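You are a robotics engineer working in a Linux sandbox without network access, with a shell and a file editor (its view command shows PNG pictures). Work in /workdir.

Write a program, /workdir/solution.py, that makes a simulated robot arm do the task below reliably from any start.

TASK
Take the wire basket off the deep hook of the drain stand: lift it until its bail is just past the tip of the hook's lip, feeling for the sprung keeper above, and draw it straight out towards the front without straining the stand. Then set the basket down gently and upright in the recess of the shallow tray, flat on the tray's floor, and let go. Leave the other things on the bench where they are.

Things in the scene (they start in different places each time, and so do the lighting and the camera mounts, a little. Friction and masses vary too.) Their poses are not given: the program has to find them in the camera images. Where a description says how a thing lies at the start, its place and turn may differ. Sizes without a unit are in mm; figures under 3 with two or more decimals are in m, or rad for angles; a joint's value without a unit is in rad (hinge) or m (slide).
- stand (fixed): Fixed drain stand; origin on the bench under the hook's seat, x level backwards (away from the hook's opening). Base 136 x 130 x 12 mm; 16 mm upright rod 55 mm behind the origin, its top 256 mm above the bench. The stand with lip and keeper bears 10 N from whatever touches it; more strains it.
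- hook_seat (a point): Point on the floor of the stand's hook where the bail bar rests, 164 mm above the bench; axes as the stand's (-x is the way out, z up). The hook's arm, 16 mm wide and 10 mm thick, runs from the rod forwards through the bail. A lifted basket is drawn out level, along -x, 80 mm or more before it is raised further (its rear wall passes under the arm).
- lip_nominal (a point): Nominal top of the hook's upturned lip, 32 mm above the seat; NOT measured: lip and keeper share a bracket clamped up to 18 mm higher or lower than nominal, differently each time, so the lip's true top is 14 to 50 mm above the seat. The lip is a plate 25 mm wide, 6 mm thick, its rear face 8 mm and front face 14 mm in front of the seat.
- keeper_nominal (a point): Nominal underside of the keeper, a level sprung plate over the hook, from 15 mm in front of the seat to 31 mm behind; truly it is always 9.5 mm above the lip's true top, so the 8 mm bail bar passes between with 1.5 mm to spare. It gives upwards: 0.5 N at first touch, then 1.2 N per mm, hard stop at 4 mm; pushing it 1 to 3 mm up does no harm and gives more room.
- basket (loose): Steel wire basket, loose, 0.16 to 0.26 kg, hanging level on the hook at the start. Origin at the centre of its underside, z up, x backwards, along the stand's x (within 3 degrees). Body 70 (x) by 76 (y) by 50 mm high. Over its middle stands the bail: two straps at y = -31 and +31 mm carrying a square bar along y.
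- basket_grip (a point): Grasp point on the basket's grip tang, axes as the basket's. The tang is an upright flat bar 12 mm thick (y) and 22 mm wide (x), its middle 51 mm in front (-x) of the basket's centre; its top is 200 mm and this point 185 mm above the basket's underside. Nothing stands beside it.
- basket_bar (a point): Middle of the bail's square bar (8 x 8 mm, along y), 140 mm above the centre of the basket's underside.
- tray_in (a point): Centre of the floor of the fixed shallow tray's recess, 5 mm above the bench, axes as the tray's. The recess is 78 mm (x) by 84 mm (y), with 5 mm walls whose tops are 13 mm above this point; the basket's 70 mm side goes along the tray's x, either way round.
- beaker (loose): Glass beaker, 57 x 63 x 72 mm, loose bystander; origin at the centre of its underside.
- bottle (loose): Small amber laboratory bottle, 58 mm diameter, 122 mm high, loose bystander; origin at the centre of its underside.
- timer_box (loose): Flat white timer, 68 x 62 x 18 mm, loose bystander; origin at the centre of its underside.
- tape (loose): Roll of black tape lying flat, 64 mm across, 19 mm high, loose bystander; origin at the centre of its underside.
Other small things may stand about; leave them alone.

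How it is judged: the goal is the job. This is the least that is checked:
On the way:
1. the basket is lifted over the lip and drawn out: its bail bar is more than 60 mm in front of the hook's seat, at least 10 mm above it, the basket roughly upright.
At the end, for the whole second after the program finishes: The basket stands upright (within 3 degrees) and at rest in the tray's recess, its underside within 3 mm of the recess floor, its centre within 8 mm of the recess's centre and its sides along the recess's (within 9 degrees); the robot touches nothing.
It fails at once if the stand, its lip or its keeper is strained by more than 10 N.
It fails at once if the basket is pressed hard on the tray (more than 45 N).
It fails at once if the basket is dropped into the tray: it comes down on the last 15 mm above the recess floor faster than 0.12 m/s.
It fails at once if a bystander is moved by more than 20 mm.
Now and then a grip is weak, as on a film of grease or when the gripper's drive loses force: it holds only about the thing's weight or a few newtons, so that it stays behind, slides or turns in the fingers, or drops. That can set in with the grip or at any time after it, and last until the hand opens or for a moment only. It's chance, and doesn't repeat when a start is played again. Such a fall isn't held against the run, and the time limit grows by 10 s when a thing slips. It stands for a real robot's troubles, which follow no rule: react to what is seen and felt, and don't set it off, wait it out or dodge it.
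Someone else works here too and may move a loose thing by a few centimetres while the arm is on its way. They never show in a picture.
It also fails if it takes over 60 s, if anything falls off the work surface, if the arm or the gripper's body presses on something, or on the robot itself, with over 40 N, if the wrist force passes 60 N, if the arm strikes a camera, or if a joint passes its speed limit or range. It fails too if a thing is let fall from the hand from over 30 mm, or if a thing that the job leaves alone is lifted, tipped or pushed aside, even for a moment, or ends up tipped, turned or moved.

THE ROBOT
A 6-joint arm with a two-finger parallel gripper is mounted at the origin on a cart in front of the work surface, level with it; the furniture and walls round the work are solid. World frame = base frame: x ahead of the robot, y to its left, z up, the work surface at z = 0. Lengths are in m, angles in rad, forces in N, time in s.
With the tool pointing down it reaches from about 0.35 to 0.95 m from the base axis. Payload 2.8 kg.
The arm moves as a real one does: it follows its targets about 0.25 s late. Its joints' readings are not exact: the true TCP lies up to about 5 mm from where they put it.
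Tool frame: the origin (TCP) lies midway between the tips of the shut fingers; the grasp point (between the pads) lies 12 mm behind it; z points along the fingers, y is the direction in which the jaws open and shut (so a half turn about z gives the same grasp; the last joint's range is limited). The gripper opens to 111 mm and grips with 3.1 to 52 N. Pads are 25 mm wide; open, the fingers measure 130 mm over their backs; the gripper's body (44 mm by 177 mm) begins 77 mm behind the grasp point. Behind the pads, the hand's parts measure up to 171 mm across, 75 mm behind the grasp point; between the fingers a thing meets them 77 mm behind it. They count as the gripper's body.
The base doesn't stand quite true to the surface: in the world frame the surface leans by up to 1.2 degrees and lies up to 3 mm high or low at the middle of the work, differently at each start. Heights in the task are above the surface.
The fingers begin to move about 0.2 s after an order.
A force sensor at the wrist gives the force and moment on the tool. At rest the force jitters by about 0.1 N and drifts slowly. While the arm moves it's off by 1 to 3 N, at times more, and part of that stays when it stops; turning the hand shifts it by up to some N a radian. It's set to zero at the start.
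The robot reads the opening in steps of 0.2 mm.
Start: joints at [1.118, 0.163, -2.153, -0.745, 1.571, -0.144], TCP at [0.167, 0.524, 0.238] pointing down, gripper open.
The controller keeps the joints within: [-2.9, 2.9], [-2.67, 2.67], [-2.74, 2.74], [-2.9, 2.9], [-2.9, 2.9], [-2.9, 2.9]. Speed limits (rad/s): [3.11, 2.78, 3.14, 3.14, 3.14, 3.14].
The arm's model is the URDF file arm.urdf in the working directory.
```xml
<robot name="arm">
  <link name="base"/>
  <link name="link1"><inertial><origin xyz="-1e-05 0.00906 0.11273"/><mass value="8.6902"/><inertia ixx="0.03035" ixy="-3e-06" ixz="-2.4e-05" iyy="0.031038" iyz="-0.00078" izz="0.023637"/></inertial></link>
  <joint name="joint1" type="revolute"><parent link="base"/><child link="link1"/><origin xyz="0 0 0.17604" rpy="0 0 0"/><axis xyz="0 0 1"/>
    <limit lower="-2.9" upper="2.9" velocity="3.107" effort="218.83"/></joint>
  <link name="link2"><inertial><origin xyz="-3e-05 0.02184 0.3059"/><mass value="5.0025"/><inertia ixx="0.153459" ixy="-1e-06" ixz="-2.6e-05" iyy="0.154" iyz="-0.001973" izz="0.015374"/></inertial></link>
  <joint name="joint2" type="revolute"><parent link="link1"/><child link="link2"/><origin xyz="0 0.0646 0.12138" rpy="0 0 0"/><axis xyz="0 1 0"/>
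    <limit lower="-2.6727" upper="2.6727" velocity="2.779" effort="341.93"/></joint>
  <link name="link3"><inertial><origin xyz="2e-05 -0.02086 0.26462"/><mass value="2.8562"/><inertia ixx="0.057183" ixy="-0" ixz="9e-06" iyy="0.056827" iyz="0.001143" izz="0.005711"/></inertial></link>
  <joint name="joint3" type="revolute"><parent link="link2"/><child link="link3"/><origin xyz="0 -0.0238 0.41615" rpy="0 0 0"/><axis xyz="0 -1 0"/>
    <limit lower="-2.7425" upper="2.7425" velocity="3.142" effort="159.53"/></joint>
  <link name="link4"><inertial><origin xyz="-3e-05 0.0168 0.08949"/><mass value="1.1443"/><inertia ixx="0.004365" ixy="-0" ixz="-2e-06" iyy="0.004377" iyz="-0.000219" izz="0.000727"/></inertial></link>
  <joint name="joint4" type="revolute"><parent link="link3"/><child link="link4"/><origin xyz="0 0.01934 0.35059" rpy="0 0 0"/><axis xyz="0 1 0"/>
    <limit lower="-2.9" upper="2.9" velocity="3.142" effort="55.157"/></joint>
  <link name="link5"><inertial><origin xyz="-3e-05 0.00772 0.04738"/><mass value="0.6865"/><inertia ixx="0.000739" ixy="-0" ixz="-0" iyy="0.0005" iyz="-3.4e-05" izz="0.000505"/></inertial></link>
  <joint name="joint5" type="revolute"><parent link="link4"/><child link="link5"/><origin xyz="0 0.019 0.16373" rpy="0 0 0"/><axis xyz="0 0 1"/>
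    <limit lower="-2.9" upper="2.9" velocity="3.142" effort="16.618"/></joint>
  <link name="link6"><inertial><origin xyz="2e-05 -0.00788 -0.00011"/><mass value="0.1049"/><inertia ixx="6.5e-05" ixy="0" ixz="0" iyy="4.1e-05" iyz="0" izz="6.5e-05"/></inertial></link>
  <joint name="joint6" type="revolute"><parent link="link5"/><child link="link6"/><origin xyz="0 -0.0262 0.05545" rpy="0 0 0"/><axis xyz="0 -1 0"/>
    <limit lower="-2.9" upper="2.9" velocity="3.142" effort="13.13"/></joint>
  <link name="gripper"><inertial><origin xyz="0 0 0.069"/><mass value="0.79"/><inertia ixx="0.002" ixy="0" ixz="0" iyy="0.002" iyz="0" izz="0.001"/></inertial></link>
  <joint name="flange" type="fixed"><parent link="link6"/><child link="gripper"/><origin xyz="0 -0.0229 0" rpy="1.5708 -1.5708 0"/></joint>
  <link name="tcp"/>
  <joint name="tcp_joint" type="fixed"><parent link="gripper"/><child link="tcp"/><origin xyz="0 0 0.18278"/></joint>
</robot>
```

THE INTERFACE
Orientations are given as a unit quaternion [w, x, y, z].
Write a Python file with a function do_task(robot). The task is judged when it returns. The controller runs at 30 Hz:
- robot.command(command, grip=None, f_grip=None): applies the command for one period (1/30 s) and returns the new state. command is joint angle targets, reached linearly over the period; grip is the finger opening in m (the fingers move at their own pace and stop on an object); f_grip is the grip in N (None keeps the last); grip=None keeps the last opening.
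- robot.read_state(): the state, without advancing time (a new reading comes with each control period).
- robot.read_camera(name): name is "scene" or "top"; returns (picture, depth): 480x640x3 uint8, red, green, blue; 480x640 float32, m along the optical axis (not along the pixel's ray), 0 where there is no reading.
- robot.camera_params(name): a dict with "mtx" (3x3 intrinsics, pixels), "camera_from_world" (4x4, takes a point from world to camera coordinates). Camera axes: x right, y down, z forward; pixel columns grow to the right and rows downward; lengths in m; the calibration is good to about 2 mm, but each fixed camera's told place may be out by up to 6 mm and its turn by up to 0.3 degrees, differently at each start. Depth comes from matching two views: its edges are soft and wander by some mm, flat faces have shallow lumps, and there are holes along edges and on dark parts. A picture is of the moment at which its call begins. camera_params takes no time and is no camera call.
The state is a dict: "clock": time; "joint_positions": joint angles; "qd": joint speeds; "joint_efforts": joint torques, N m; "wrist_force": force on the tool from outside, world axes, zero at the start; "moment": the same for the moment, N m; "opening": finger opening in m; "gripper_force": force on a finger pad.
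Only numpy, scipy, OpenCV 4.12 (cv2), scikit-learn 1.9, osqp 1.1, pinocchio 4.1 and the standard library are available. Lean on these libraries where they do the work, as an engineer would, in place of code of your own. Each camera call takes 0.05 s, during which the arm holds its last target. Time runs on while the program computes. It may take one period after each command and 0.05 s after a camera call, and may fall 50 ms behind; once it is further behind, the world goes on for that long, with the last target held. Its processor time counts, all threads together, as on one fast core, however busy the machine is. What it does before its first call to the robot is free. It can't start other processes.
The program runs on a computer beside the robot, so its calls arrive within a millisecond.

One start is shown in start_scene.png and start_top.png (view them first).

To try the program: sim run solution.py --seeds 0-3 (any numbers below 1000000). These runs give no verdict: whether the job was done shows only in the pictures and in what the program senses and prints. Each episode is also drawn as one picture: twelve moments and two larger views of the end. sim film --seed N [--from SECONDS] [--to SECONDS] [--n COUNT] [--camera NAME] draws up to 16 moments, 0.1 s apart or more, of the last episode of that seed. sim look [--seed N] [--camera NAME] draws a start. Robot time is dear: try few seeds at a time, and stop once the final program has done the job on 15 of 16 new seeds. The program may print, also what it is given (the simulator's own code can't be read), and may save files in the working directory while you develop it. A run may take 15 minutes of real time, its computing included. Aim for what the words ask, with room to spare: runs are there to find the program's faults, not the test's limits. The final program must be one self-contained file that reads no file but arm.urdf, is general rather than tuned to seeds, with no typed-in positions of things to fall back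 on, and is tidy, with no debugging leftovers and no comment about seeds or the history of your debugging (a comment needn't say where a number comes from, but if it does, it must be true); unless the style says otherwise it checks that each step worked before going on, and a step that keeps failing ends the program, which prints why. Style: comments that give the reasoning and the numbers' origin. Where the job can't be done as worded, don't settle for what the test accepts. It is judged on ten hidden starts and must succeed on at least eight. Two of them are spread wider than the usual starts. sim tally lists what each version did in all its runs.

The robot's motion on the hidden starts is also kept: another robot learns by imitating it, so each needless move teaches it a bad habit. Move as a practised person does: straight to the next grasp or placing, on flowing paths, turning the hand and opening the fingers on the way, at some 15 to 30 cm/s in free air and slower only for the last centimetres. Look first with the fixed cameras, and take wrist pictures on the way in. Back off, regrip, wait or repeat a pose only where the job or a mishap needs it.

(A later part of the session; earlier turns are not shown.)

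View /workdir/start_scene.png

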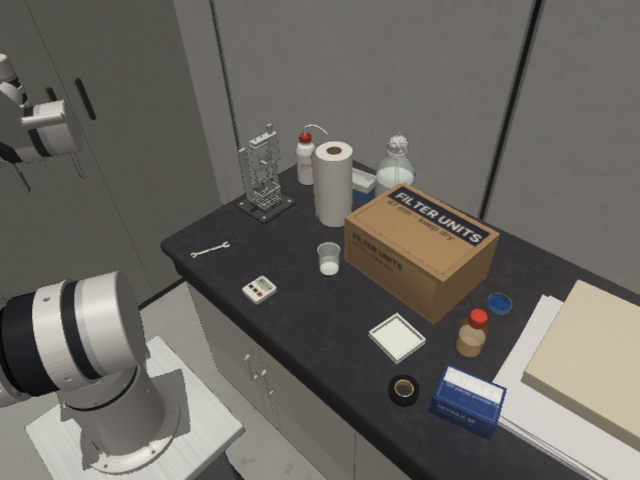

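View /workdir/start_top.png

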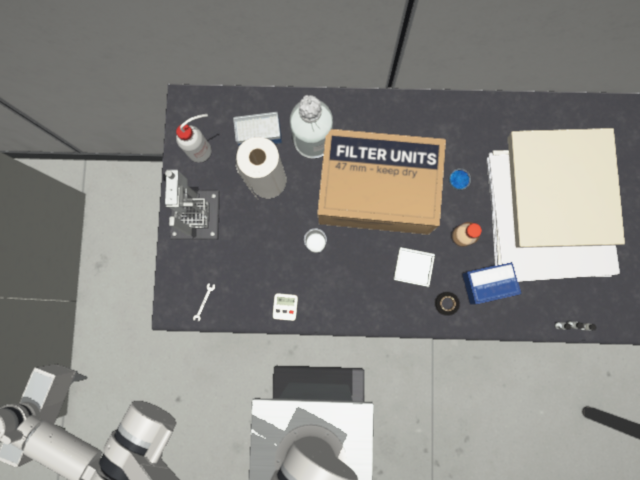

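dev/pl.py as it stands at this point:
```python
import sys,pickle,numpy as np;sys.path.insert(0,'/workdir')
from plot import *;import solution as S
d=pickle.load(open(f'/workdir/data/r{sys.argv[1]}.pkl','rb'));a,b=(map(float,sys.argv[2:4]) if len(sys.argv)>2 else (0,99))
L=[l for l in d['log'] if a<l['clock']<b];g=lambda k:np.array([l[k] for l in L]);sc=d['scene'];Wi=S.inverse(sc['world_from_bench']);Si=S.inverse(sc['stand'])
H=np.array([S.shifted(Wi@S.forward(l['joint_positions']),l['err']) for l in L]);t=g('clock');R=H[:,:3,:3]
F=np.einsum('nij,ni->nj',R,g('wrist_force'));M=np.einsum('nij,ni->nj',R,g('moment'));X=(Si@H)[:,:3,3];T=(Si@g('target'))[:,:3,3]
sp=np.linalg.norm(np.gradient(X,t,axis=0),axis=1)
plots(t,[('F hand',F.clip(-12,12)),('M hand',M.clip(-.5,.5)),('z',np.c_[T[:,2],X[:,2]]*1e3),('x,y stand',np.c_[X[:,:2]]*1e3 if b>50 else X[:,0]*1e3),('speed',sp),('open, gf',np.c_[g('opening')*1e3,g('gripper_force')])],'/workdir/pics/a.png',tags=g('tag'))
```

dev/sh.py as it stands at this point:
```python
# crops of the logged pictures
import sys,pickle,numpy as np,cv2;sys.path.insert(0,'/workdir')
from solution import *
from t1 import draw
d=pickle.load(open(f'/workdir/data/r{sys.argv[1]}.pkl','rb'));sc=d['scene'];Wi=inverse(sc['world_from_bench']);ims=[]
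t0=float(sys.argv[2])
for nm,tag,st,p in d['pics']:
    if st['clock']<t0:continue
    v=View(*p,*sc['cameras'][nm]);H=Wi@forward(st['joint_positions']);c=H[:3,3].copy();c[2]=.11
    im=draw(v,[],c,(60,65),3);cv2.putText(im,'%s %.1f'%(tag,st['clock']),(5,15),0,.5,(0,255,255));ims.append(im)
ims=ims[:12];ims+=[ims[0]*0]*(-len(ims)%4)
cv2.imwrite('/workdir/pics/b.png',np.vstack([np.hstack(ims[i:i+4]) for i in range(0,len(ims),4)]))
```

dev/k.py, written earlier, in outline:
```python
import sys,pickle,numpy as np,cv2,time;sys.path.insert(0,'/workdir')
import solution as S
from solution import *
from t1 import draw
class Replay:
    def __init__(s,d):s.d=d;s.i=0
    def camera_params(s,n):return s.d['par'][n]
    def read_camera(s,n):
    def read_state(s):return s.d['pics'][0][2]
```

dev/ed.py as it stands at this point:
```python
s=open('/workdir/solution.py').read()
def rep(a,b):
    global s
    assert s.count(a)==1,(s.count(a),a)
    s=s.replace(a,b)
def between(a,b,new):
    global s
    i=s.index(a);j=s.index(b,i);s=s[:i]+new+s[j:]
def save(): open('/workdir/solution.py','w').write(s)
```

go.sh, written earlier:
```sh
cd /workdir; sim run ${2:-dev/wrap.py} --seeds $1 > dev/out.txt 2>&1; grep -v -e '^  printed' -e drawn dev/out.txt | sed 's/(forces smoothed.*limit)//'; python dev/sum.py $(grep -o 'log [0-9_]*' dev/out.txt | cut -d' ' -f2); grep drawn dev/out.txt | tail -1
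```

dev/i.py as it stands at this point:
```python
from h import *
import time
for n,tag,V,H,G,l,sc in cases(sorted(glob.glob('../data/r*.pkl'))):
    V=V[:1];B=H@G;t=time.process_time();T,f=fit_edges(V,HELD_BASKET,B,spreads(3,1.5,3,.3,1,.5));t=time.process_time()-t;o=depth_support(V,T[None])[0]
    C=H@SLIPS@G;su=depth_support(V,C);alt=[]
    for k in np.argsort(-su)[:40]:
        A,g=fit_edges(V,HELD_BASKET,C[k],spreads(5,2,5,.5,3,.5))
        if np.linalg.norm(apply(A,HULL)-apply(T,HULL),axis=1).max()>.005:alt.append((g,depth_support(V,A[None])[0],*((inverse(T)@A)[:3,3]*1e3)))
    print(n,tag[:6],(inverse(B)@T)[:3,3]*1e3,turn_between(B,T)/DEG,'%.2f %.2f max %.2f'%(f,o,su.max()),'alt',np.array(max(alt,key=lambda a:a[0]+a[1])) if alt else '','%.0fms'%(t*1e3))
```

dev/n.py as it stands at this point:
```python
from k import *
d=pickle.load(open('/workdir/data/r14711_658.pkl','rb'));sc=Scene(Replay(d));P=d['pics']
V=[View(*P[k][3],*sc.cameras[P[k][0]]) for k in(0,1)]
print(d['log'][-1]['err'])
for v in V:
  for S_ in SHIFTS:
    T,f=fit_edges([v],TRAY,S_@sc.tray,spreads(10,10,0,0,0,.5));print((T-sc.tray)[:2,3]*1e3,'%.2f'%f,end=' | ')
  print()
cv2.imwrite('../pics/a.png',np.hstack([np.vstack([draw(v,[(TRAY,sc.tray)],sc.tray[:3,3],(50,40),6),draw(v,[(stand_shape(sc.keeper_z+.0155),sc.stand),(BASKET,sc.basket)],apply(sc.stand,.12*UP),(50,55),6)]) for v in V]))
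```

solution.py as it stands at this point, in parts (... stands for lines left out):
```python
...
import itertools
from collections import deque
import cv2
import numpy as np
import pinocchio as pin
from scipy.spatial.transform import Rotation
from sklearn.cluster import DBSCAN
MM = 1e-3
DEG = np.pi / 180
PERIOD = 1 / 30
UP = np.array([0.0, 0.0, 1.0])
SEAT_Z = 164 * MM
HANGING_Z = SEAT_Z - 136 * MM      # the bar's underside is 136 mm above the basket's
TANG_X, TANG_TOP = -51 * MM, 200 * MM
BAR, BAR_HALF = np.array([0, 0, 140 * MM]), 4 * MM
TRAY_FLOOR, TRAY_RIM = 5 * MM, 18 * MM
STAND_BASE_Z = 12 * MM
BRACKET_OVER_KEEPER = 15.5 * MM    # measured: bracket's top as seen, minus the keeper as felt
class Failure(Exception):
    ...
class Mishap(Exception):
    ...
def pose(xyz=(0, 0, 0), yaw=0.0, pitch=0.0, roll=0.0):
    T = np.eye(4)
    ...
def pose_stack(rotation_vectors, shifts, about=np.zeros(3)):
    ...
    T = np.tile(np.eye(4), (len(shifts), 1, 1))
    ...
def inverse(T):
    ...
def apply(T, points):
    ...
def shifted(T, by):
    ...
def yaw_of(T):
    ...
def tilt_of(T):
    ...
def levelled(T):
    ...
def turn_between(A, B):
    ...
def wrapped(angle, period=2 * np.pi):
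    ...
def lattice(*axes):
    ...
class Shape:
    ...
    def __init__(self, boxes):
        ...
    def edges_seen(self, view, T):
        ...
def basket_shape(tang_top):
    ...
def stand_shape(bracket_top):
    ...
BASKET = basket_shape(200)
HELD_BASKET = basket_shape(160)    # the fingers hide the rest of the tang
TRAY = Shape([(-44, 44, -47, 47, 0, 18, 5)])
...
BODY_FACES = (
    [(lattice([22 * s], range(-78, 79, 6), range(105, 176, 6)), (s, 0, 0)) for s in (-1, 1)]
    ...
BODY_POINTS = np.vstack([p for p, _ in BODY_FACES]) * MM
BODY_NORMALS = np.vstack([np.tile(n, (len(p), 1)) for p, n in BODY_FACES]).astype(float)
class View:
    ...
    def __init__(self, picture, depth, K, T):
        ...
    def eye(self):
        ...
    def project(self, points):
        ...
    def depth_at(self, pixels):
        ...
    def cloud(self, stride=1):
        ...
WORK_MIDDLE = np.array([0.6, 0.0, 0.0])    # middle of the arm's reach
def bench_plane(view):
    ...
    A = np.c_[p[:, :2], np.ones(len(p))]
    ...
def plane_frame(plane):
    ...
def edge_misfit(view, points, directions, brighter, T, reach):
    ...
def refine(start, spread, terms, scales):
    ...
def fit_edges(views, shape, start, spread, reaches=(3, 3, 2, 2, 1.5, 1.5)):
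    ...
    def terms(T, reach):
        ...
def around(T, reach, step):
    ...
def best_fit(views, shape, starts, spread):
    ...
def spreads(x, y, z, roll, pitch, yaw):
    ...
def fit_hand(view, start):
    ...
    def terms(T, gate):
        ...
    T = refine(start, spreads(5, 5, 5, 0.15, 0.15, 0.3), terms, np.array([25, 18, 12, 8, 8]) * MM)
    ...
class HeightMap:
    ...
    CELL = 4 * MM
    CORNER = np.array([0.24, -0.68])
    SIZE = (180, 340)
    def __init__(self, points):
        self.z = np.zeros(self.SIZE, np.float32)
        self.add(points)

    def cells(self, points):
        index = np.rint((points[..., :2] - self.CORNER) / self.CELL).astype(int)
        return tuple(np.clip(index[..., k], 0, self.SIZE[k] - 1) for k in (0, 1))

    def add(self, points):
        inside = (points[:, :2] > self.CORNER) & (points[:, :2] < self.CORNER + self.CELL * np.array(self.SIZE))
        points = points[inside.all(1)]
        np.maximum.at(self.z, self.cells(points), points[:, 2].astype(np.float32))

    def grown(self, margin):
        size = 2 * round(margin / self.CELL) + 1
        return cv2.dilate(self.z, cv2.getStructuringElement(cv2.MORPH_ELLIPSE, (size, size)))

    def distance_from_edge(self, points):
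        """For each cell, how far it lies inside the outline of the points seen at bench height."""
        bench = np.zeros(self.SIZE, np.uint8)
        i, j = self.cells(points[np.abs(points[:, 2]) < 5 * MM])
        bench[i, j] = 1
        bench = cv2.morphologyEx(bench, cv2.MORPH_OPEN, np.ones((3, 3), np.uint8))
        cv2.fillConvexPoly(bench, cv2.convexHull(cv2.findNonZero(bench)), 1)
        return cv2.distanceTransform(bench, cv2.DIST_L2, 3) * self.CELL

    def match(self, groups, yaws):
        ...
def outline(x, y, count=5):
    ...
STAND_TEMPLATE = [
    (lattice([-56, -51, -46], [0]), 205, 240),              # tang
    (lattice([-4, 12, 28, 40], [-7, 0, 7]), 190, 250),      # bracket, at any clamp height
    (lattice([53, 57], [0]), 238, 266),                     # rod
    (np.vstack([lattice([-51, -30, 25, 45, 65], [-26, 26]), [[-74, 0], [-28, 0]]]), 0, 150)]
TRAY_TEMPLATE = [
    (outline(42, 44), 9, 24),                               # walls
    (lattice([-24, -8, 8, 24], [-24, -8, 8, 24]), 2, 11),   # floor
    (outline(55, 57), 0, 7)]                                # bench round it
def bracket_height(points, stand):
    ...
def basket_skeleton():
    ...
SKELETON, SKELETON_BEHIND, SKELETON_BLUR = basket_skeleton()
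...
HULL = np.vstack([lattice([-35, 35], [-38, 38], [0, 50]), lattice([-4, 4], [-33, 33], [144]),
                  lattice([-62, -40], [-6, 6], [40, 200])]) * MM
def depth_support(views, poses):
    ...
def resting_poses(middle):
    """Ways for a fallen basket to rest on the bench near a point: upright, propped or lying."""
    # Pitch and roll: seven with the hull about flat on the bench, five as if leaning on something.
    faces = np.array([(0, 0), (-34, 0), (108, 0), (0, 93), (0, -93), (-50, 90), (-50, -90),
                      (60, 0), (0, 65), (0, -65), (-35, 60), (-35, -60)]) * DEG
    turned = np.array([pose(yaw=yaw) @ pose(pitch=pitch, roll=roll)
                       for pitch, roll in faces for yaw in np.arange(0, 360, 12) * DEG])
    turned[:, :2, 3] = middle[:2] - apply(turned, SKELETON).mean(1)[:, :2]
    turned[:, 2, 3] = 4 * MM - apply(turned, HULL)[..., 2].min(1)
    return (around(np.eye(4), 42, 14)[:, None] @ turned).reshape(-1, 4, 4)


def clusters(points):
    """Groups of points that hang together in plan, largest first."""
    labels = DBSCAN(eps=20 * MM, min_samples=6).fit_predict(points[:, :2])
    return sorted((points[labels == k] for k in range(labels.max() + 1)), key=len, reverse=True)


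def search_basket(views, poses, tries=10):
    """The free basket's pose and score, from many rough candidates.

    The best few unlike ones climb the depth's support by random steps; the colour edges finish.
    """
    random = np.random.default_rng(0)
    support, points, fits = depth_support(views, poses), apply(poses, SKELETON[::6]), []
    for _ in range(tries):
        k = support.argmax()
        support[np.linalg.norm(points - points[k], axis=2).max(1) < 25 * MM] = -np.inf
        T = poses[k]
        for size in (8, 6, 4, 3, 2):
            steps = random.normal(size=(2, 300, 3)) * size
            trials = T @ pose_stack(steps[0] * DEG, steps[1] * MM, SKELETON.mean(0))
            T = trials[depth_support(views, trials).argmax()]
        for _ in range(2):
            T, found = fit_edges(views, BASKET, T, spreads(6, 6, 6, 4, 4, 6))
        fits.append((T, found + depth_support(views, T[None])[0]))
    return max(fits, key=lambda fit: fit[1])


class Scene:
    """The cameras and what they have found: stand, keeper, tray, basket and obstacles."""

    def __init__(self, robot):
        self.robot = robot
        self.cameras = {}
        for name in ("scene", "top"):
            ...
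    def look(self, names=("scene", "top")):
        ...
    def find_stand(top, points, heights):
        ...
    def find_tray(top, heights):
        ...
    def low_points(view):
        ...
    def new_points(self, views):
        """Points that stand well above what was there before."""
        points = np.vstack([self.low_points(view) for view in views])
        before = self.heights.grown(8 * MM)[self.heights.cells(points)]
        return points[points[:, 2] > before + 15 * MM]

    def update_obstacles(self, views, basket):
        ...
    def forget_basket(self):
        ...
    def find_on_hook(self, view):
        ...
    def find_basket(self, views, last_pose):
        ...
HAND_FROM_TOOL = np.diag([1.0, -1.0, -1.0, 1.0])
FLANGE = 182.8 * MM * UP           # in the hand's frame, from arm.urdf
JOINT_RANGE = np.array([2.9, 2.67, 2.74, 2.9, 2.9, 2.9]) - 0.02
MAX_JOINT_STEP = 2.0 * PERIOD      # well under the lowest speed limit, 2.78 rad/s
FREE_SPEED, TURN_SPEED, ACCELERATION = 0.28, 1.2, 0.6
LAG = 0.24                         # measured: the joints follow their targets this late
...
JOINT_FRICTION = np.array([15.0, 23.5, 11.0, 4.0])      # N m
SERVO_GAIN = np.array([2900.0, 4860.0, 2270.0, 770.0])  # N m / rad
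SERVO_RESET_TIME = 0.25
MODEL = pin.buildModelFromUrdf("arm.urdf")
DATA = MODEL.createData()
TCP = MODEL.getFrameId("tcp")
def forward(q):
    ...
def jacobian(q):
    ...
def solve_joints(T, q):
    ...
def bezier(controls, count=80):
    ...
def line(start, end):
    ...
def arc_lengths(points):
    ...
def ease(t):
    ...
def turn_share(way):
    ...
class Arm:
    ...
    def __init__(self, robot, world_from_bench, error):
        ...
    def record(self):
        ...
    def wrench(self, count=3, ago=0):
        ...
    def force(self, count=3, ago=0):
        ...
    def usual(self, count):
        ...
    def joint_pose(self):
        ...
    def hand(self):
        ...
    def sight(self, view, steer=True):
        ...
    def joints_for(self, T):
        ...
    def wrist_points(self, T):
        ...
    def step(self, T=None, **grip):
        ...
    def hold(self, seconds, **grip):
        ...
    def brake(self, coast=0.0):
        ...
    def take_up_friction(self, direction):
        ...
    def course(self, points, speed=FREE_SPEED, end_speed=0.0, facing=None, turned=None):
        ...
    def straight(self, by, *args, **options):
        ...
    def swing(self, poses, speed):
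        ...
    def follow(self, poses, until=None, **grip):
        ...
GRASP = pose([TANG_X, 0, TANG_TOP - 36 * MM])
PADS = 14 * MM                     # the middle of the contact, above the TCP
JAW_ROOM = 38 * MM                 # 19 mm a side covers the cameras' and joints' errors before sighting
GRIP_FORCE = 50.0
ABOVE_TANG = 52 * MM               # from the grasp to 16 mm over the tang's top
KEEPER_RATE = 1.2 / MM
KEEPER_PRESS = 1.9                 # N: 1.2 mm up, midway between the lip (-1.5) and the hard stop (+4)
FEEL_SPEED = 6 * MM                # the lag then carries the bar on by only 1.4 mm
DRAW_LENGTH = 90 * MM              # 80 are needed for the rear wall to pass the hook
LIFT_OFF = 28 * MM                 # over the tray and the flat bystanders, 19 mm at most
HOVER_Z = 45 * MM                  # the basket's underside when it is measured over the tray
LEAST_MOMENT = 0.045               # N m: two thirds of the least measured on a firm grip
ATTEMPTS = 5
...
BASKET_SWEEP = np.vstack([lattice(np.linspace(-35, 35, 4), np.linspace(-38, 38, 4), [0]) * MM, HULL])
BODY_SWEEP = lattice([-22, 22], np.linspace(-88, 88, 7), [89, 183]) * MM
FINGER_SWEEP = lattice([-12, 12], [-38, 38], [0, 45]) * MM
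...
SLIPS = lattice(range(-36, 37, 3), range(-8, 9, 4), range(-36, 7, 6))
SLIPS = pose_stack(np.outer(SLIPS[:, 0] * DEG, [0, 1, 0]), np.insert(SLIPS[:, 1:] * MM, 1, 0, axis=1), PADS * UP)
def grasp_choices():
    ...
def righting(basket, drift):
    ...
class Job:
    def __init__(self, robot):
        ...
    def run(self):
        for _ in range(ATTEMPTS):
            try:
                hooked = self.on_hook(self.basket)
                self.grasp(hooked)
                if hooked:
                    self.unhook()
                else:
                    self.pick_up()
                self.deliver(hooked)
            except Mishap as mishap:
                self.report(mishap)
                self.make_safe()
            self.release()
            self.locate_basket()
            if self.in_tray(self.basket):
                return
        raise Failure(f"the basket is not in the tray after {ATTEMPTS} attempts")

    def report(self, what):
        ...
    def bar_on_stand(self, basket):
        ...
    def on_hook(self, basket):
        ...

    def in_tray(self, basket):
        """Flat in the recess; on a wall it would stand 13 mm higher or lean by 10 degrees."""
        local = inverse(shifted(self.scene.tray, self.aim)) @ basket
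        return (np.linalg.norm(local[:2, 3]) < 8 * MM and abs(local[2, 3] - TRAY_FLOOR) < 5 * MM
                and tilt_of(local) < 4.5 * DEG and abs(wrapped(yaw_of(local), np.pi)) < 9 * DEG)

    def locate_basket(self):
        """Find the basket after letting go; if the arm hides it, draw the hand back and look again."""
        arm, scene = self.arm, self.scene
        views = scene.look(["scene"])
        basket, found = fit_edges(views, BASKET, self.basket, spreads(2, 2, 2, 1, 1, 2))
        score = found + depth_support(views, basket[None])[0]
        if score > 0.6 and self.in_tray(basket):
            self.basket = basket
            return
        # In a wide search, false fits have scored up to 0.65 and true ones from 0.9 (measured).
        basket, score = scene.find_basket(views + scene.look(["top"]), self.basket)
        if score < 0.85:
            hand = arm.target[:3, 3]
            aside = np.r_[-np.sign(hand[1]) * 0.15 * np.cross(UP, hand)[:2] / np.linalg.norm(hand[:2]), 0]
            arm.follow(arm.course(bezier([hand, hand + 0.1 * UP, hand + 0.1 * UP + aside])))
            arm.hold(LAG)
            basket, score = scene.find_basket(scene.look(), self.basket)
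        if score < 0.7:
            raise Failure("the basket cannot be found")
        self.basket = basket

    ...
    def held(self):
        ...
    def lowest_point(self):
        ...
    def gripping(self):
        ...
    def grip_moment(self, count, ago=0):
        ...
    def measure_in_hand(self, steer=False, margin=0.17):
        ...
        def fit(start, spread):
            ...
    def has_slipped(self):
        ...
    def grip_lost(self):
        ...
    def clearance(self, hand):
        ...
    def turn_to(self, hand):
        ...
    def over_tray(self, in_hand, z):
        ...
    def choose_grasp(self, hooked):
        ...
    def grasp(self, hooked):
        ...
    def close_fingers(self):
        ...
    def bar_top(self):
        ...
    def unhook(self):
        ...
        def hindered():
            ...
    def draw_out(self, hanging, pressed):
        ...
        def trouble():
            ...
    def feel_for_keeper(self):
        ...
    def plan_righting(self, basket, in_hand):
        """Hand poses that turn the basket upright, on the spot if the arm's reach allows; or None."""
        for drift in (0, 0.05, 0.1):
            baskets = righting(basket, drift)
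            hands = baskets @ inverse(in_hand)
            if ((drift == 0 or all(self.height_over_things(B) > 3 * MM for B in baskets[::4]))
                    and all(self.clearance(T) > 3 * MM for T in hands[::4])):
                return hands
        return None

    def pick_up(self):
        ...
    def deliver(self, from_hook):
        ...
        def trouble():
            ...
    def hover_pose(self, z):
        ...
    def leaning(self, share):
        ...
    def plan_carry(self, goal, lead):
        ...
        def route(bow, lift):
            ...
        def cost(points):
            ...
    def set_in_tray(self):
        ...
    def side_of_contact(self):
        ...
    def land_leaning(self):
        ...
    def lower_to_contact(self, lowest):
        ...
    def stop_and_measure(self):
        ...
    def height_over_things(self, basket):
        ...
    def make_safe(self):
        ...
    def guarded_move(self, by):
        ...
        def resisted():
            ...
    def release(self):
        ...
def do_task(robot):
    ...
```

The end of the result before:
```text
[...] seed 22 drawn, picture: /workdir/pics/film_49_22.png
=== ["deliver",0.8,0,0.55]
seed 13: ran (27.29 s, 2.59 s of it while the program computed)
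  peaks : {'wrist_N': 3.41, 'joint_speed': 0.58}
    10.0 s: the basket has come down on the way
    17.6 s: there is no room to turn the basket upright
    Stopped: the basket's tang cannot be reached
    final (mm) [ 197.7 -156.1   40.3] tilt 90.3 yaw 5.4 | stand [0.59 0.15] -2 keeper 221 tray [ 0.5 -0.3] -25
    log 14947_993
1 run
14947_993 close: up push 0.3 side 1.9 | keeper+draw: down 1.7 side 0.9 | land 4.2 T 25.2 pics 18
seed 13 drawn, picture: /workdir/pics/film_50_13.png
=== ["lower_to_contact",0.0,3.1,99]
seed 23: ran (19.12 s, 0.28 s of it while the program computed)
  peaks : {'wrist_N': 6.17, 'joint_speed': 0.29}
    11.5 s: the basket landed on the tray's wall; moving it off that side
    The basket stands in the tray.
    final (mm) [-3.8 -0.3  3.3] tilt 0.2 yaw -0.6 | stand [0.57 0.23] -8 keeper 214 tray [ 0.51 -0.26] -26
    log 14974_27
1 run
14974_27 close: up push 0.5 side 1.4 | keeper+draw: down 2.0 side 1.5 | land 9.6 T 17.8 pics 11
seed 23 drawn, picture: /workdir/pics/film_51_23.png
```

```bash
cd /workdir/dev; python pl.py 14870_891 5 22; python sh.py 14913_959 8
```

View /workdir/pics/a.png

View /workdir/pics/b.png

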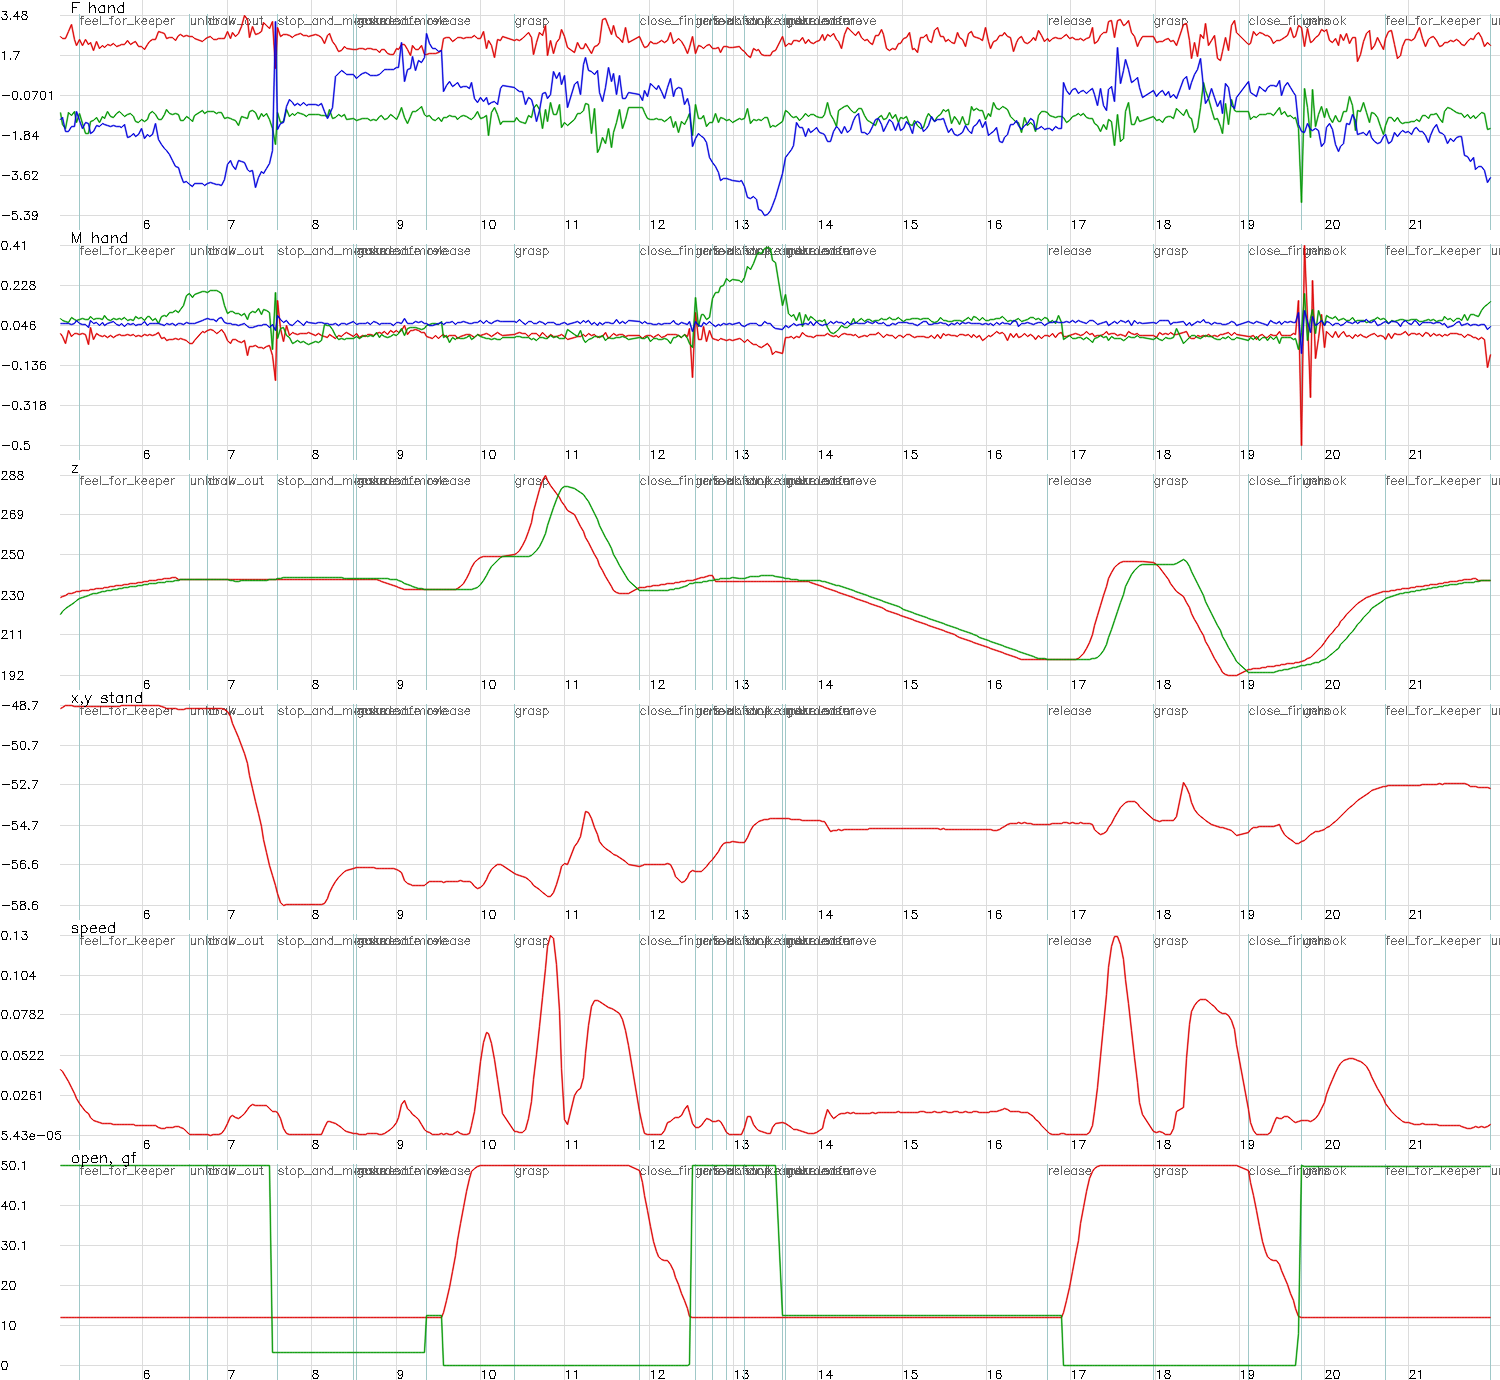

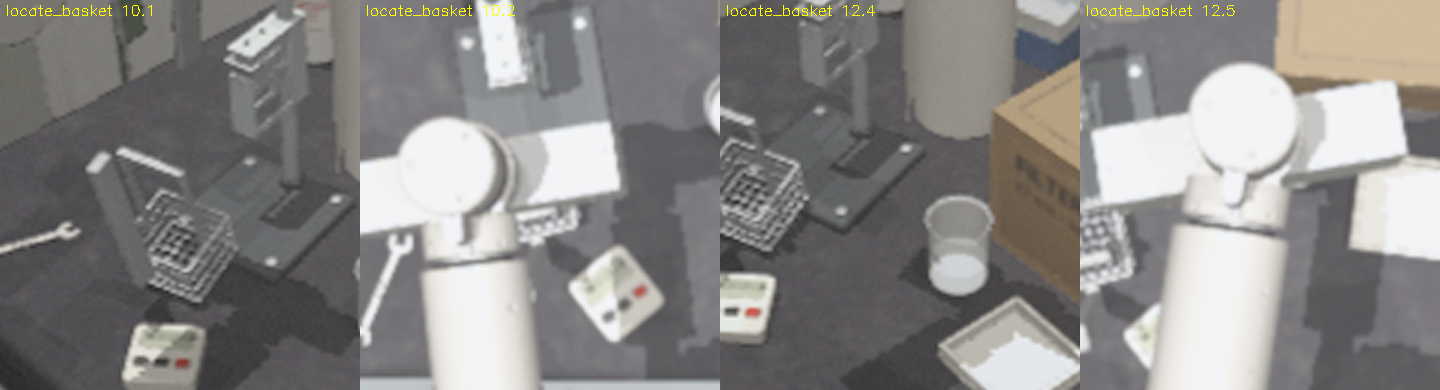

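```bash
cd /workdir/dev; cat > q.py <<'E'
from k import *
import glob
ims=[]
for f in sorted(glob.glob('../data/r*.pkl')):
    d=pickle.load(open(f,'rb'));P=d['pics'];n=f.split('/r')[-1][:-4]
    idx=[i for i,p in enumerate(P) if p[1]=='locate_basket' and p[0]=='top']
    if not idx or n<'14078' or n=='14248_10' or (len(sys.argv)>1 and n not in sys.argv):continue
    J,V,last=setup(n);sc=J.scene
    for i in idx:
        V=[View(*P[k][3],*sc.cameras[P[k][0]]) for k in(i-1,i)]
        if sc.find_on_hook(V[0]) is not None:continue
        t=time.process_time();B,s=sc.find_basket(V,last);print(n,i,'%.2f'%s,B[:3,3],pin.rpy.matrixToRpy(B[:3,:3])/DEG,'%.2fs'%(time.process_time()-t),[(len(c),c.mean(0)) for c in clusters(sc.new_points(V))[:3]])
        im=draw(V[0],[(BASKET,B)],apply(B,np.array([-.02,0,.08])),(65,60),2);cv2.putText(im,'%s %.2f'%(n,s),(3,14),0,.5,(0,255,255));ims.append(im)
ims+=[ims[0]*0]*(-len(ims)%6);cv2.imwrite('../pics/a.png',np.vstack([np.hstack(ims[i:i+6]) for i in range(0,len(ims),6)]))
E
export OMP_NUM_THREADS=1 OPENBLAS_NUM_THREADS=1; python q.py
```

View /workdir/pics/a.png

```text
14155_878 11 1.17 [0.45 0.13 0.  ] [  0.01  -0.05 -15.41] 0.47s [(8026, array([ 1.03, -0.11,  0.1 ])), (892, array([0.63, 1.  , 0.12])), (835, array([-0.  , -0.06,  0.09]))]
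14246_8 11 1.02 [0.36 0.12 0.  ] [ 0.29 -0.05 26.69] 0.43s [(8331, array([ 1.02, -0.06,  0.1 ])), (894, array([-0.  , -0.05,  0.09])), (105, array([0.14, 1.  , 0.04]))]
14260_7 11 0.94 [0.4  0.01 0.  ] [ -0.02  -0.4  -49.11] 0.69s [(8318, array([ 1.02, -0.04,  0.1 ])), (1050, array([0.56, 1.  , 0.13])), (838, array([-0.01, -0.05,  0.09]))]
14318_129 10 0.93 [0.44 0.3  0.04] [-92.18   3.63  47.12] 0.59s [(8360, array([ 1.02, -0.01,  0.1 ])), (1195, array([-0.01, -0.05,  0.08])), (1000, array([0.21, 1.  , 0.08]))]
14321_130 10 0.60 [ 0.36 -0.08  0.06] [ 92.62 -52.4  166.86] 0.59s [(7862, array([ 1.02, -0.11,  0.1 ])), (869, array([-0.01, -0.05,  0.09])), (549, array([0.19, 1.  , 0.06]))]
14321_130 12 0.75 [ 0.35 -0.05  0.08] [113.8  -41.85 141.97] 0.44s [(8336, array([ 1.02, -0.06,  0.1 ])), (2490, array([0.42, 1.  , 0.1 ])), (881, array([-0.  , -0.05,  0.09]))]
14323_133 10 1.25 [ 0.4  -0.18  0.04] [ 91.47  -0.23 -24.74] 0.65s [(7758, array([ 1.02, -0.12,  0.1 ])), (1254, array([-0.01, -0.05,  0.08])), (341, array([ 0.33, -0.25,  0.04]))]
14413_298 9 1.30 [ 0.4  -0.18  0.04] [ 90.37  -0.12 -25.37] 0.68s [(7820, array([ 1.02, -0.12,  0.1 ])), (1189, array([-0.01, -0.05,  0.08])), (337, array([0.17, 1.  , 0.05]))]
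14415_299 16 1.31 [ 0.4  -0.11  0.04] [ 90.46  -0.48 -47.74] 0.45s [(7825, array([ 1.02, -0.1 ,  0.1 ])), (880, array([-0.01, -0.05,  0.09])), (526, array([0.19, 1.  , 0.06]))]
14420_295 9 0.01 [ 0.53 -0.22 -0.04] [  7.13  -3.2  -25.89] 0.29s [(8398, array([ 1.02, -0.01,  0.1 ])), (1227, array([-0.  , -0.05,  0.08])), (988, array([0.21, 1.  , 0.08]))]
14420_295 22 0.64 [ 0.51 -0.22  0.01] [  0.49   0.36 -22.54] 0.67s [(8506, array([1.02, 0.01, 0.1 ])), (1281, array([-0.  , -0.05,  0.09])), (672, array([0.14, 1.  , 0.09]))]
14420_295 24 0.94 [ 0.51 -0.22  0.01] [  0.2   -0.18 -24.09] 0.60s [(8550, array([1.02, 0.01, 0.1 ])), (1303, array([-0.  , -0.05,  0.08])), (328, array([0.76, 1.  , 0.12]))]
14420_300 9 1.23 [ 0.36 -0.13  0.04] [  90.14   -0.92 -115.24] 0.62s [(7944, array([ 1.02, -0.11,  0.1 ])), (1202, array([-0.01, -0.05,  0.08])), (700, array([0.24, 1.  , 0.06]))]
14518_436 9 1.35 [ 0.39 -0.07  0.04] [ 90.51  -0.08 -22.84] 0.70s [(7920, array([ 1.02, -0.1 ,  0.1 ])), (883, array([-0.  , -0.05,  0.09])), (515, array([0.19, 1.  , 0.06]))]
14573_474 14 0.63 [ 0.5 -0.2 -0. ] [ 2.94 -5.57 14.53] 0.61s [(8259, array([ 1.02, -0.01,  0.1 ])), (1415, array([ 0.  , -0.05,  0.08])), (708, array([0.69, 0.99, 0.11]))]
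14573_474 16 1.09 [ 0.51 -0.2   0.01] [  0.06 -11.18  11.17] 0.45s [(7200, array([ 1.02, -0.1 ,  0.1 ])), (1325, array([-0.  , -0.05,  0.07])), (538, array([0.29, 0.99, 0.08]))]
Traceback (most recent call last):
  File "/workdir/dev/q.py", line 8, in <module>
    J,V,last=setup(n);sc=J.scene
             ~~~~~^^^
  File "/workdir/dev/k.py", line 18, in setup
    l=[l for l in d['log'] if l['clock']<=P[i][2]['clock']];last=[x for x in l if x['in_hand'] is not None][-1]
                                                                 ~~~~~~~~~~~~~~~~~~~~~~~~~~~~~~~~~~~~~~~~~~^^^^
IndexError: list index out of range
```

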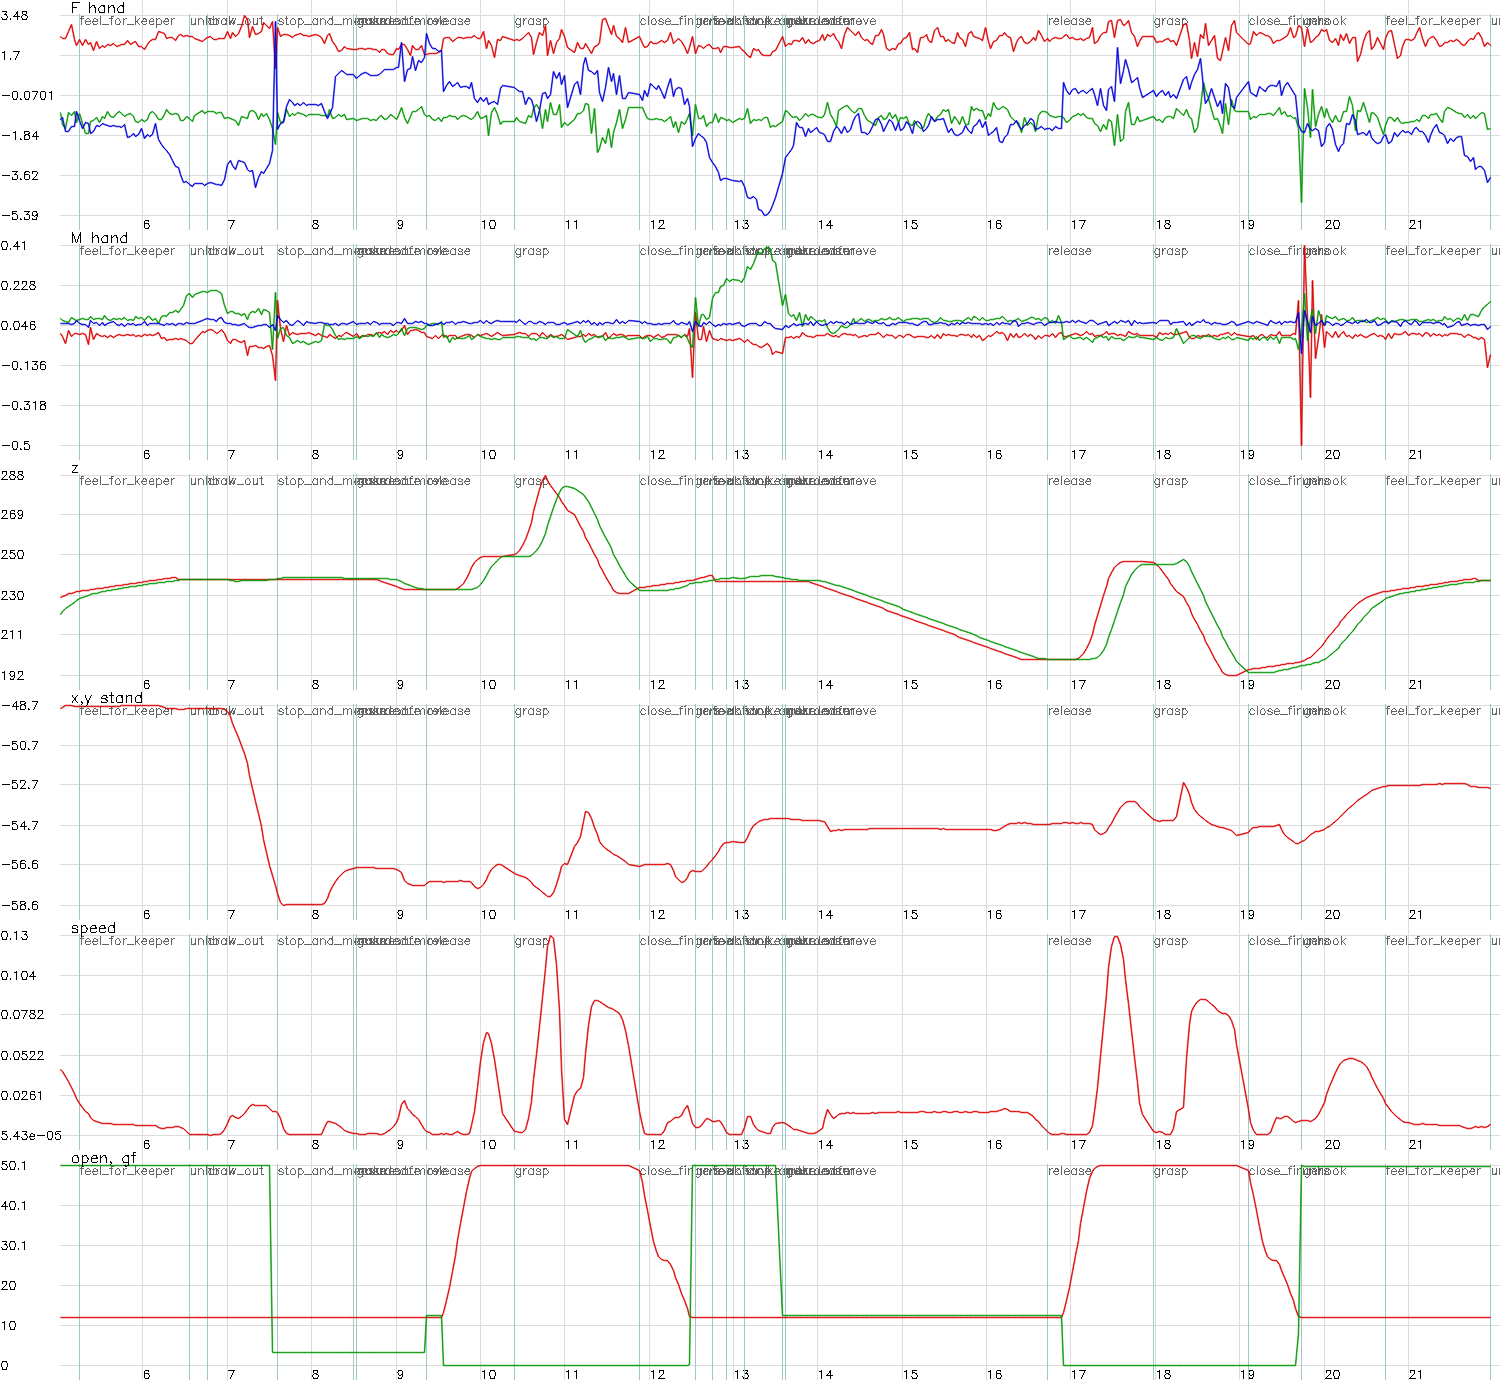

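```bash
cd /workdir/dev; python - <<'E'
from ed import *
between('    # Pitch and roll: seven','    turned = np.array','''    # Pitch and roll: upright, with one edge on something flat, lying, and leaning on something taller.
    faces = np.array([(0, 0), (13, 0), (-13, 0), (0, 13), (0, -13),
                      (-34, 0), (108, 0), (0, 93), (0, -93), (-50, 90), (-50, -90),
                      (60, 0), (0, 65), (0, -65), (-35, 60), (-35, -60)]) * DEG
''')
between('def search_basket','class Scene:','''def climb(views, poses, tries):
    """(Pose, score) for the best few unlike candidates.

    Each climbs the depth's support by random steps, and the colour edges finish the fit.
    """
    random = np.random.default_rng(0)
    support, points = depth_support(views, poses), apply(poses, SKELETON[::6])
    for _ in range(tries):
        k = support.argmax()
        support[np.linalg.norm(points - points[k], axis=2).max(1) < 25 * MM] = -np.inf
        T = poses[k]
        for size in (8, 6, 4, 3, 2):
            steps = random.normal(size=(2, 300, 3)) * size
            trials = T @ pose_stack(steps[0] * DEG, steps[1] * MM, SKELETON.mean(0))
            T = trials[depth_support(views, trials).argmax()]
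        yield polish(views, T)


def polish(views, T):
    for _ in range(2):
        T, found = fit_edges(views, BASKET, T, spreads(6, 6, 6, 4, 4, 6))
    return T, found + depth_support(views, T[None])[0]


def search_basket(views, poses):
    """The free basket's pose and score, from many rough candidates."""
    def best(fits):
        return max(fits, key=lambda fit: fit[1])

    fit = best(climb(views, poses, tries=8))
    # The solid tang settles first; the rest may yet be turned about it or slid along it.
    turns, slides = lattice(np.arange(0, 360, 10) * DEG, np.arange(-36, 37, 12) * MM).T
    tang = np.array([TANG_X, 0, 0])
    fit = best([fit, *climb(views, fit[0] @ pose_stack(np.outer(turns, UP), np.outer(slides, UP), tang), tries=4)])
    turns, slides = lattice(np.array([-7, 0, 7]) * DEG, np.array([-10, 0, 10]) * MM).T
    return best(polish(views, T) for T in fit[0] @ pose_stack(np.outer(turns, UP), np.outer(slides, UP), tang))


''')
rep('''    def add(self, points):
        inside = (points[:, :2] > self.CORNER) & (points[:, :2] < self.CORNER + self.CELL * np.array(self.SIZE))
        points = points[inside.all(1)]
''','''    def within(self, points):
        inside = (points[:, :2] > self.CORNER) & (points[:, :2] < self.CORNER + self.CELL * np.array(self.SIZE))
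        return points[inside.all(1)]

    def add(self, points):
        points = self.within(points)
''')
rep("points = np.vstack([self.low_points(view) for view in views])","points = self.heights.within(np.vstack([self.low_points(view) for view in views]))")
rep("self.cells(points[np.abs(points[:, 2]) < 5 * MM])","self.cells(self.within(points[np.abs(points[:, 2]) < 5 * MM]))")
save()
E
sed -i "s/or n=='14248_10'/or n in('14248_10','14711_658')/; s/,\[(len(c).*\[:3\]\])/)/" q.py; sed -i 's/    for i in idx:/    for i in (idx[1:] if n=="14420_295" else idx):/' q.py;  OMP_NUM_THREADS=1 OPENBLAS_NUM_THREADS=1 python q.py
```

View /workdir/pics/a.png

```text
14155_878 11 1.18 [0.45 0.13 0.  ] [  0.    -0.04 -15.4 ] 0.77s
14246_8 11 1.02 [0.36 0.12 0.  ] [ 0.29 -0.04 26.69] 0.69s
14260_7 11 0.95 [ 0.4   0.01 -0.  ] [ -0.13  -0.41 -49.08] 1.06s
14318_129 10 0.93 [0.44 0.3  0.04] [-92.18   3.63  47.1 ] 0.93s
14321_130 10 0.65 [ 0.35 -0.07  0.06] [ 93.41 -46.02 166.58] 0.98s
14321_130 12 0.77 [ 0.34 -0.05  0.08] [117.4  -45.31 135.78] 0.69s
14323_133 10 1.28 [ 0.4  -0.18  0.04] [ 90.48  -0.36 -25.05] 0.97s
14413_298 9 1.29 [ 0.4  -0.18  0.04] [ 90.43  -0.45 -25.06] 0.89s
14415_299 16 1.32 [ 0.4  -0.11  0.04] [ 90.5   -0.46 -47.76] 0.71s
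14420_295 22 0.66 [ 0.51 -0.22 -0.  ] [  0.21   0.05 -21.86] 0.96s
14420_295 24 0.95 [ 0.51 -0.22  0.01] [  0.08  -0.31 -24.47] 0.98s
14420_300 9 1.23 [ 0.36 -0.13  0.04] [  90.15   -0.93 -115.24] 0.71s
14518_436 9 1.36 [ 0.39 -0.07  0.04] [ 90.53  -0.11 -22.86] 0.98s
14573_474 14 0.66 [ 0.51 -0.2   0.01] [  1.83 -11.58  11.02] 1.06s
14573_474 16 1.10 [ 0.51 -0.2   0.01] [  0.1  -11.15  11.16] 0.73s
14913_959 9 0.78 [0.48 0.17 0.01] [ -0.75 -11.94  14.45] 1.01s
14913_959 11 1.07 [0.48 0.17 0.01] [ -0.31 -11.83  15.47] 0.70s
14947_993 9 1.33 [ 0.39 -0.08  0.04] [ 90.71   0.33 -19.25] 1.10s
14947_993 15 0.79 [ 0.39 -0.08  0.04] [ 92.21   0.44 -19.62] 1.08s
14947_993 17 1.28 [ 0.39 -0.08  0.04] [ 90.4    0.03 -19.63] 0.94s
```

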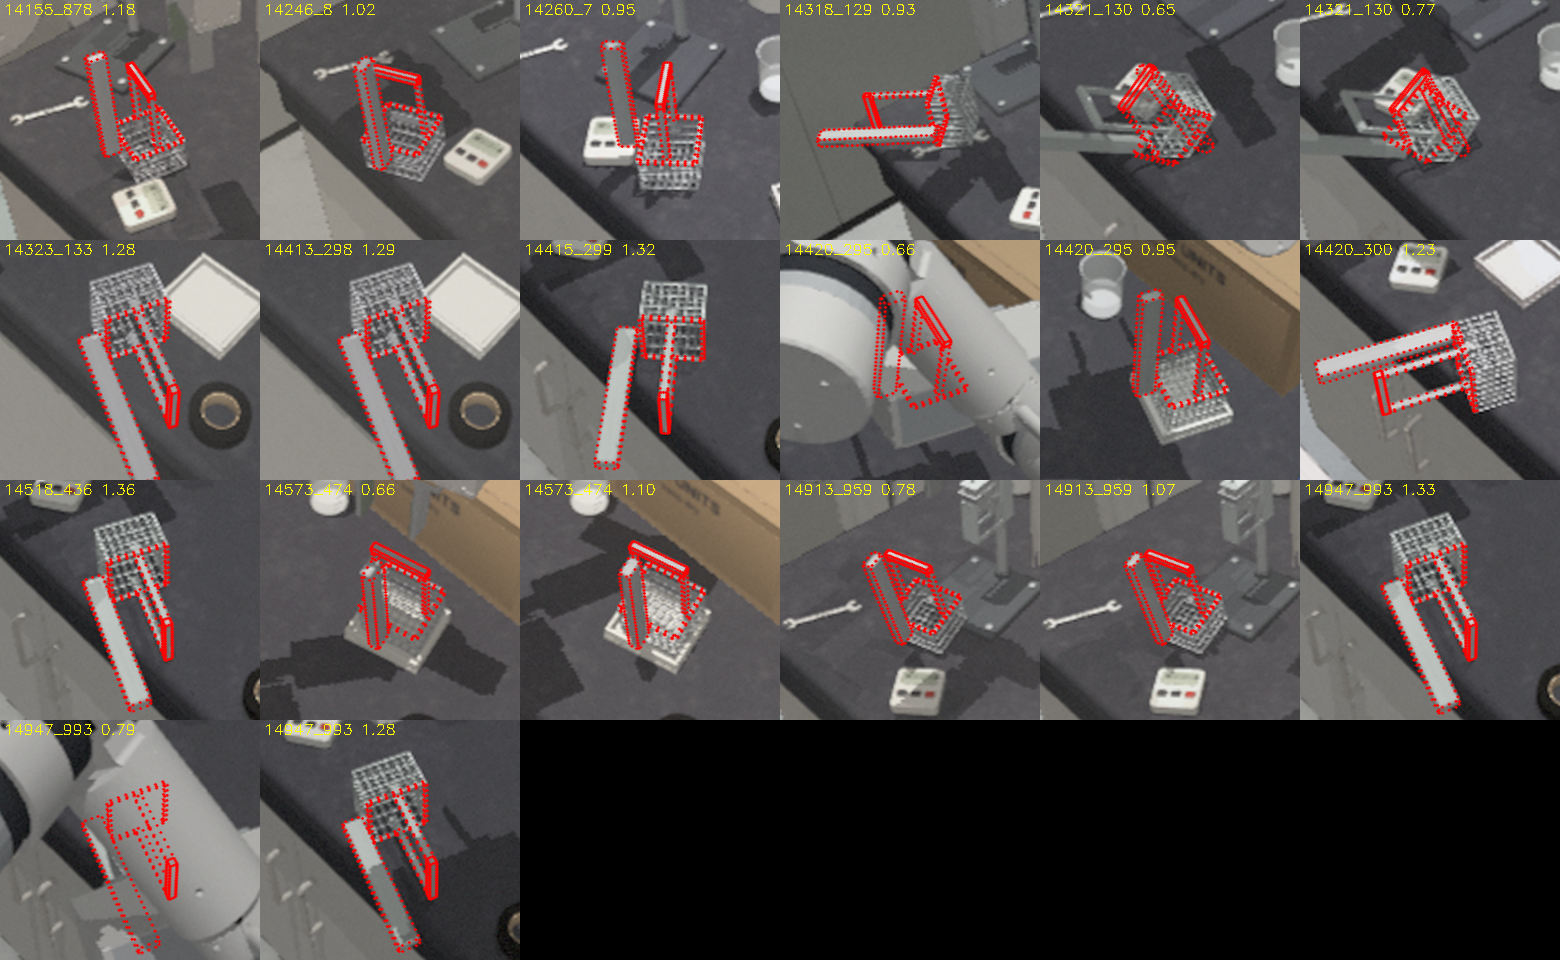

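```bash
cd /workdir/dev; python - <<'E'
from ed import *
rep("false fits have scored up to 0.65 and true ones from 0.9 (measured).","false fits have scored up to 0.77 and unhidden true ones from 0.9 (measured).")
rep('''        if score < 0.7:
            raise Failure("the basket cannot''','''        if score < 0.8:
            raise Failure("the basket cannot''')
rep("for drift in (0, 0.05, 0.1):","for drift in (0, 0.03, 0.06, 0.09, 0.12):")
save()
E
cd ..; python - <<'E'
import ast,re
s=open('solution.py').read();t=ast.parse(s)
names=[n.name for n in ast.walk(t) if isinstance(n,(ast.FunctionDef,ast.ClassDef))]+[x.id for n in t.body if isinstance(n,ast.Assign) for tg in n.targets for x in ast.walk(tg) if isinstance(x,ast.Name)]
print('unused',[n for n in names if len(re.findall(r'\b'+n+r'\b',s))<2]);print([i+1 for i,l in enumerate(s.split('\n')) if len(l)>119 or 'DBG' in l])
E
f(){ echo "$2" > /workdir/dev/fault.json; echo "=== $2"; bash /workdir/dev/go.sh $1 dev/fault.py; }
f 22 '["draw_out",1.3,0.017,0.5]';  f 24 '["draw_out",1.05,0.017,0.5]'
```

```text
unused ['do_task']
[]
=== ["draw_out",1.3,0.017,0.5]
seed 22: ran (25.94 s, 2.27 s of it while the program computed)
  peaks : {'wrist_N': 12.24, 'joint_speed': 0.31}
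    8.4 s: the basket did not come out freely
    18.6 s: the basket has slipped or touched something; going on more slowly
    The basket stands in the tray.
    final (mm) [ 0.6 -0.3  3.8] tilt 0.1 yaw -1.0 | stand [0.58 0.17] 11 keeper 189 tray [ 0.52 -0.12] -7
    log 15099_160
1 run
15099_160 close: up push 1.5 side 3.8 | keeper+draw: down 2.2 side 0.8 | land 16.4 T 24.6 pics 18
seed 22 drawn, picture: /workdir/pics/film_52_22.png
=== ["draw_out",1.05,0.017,0.5]
seed 24: ran (14.79 s, 1.86 s of it while the program computed)
  peaks : {'wrist_N': 4.27, 'joint_speed': 0.2}
    8.6 s: the basket did not come out freely
    Stopped: the basket cannot be found
    final (mm) [236.8 346.3  72.8] tilt 0.2 yaw -8.6 | stand [0.57 0.23] 6 keeper 214 tray [ 0.4  -0.16] 15
    log 15126_196
1 run
15126_196 close: up push 0.2 side 2.0 | keeper+draw: down 2.2 side 1.2 | land 3.5 T 12.6 pics 12
seed 24 drawn, picture: /workdir/pics/film_53_24.png
```

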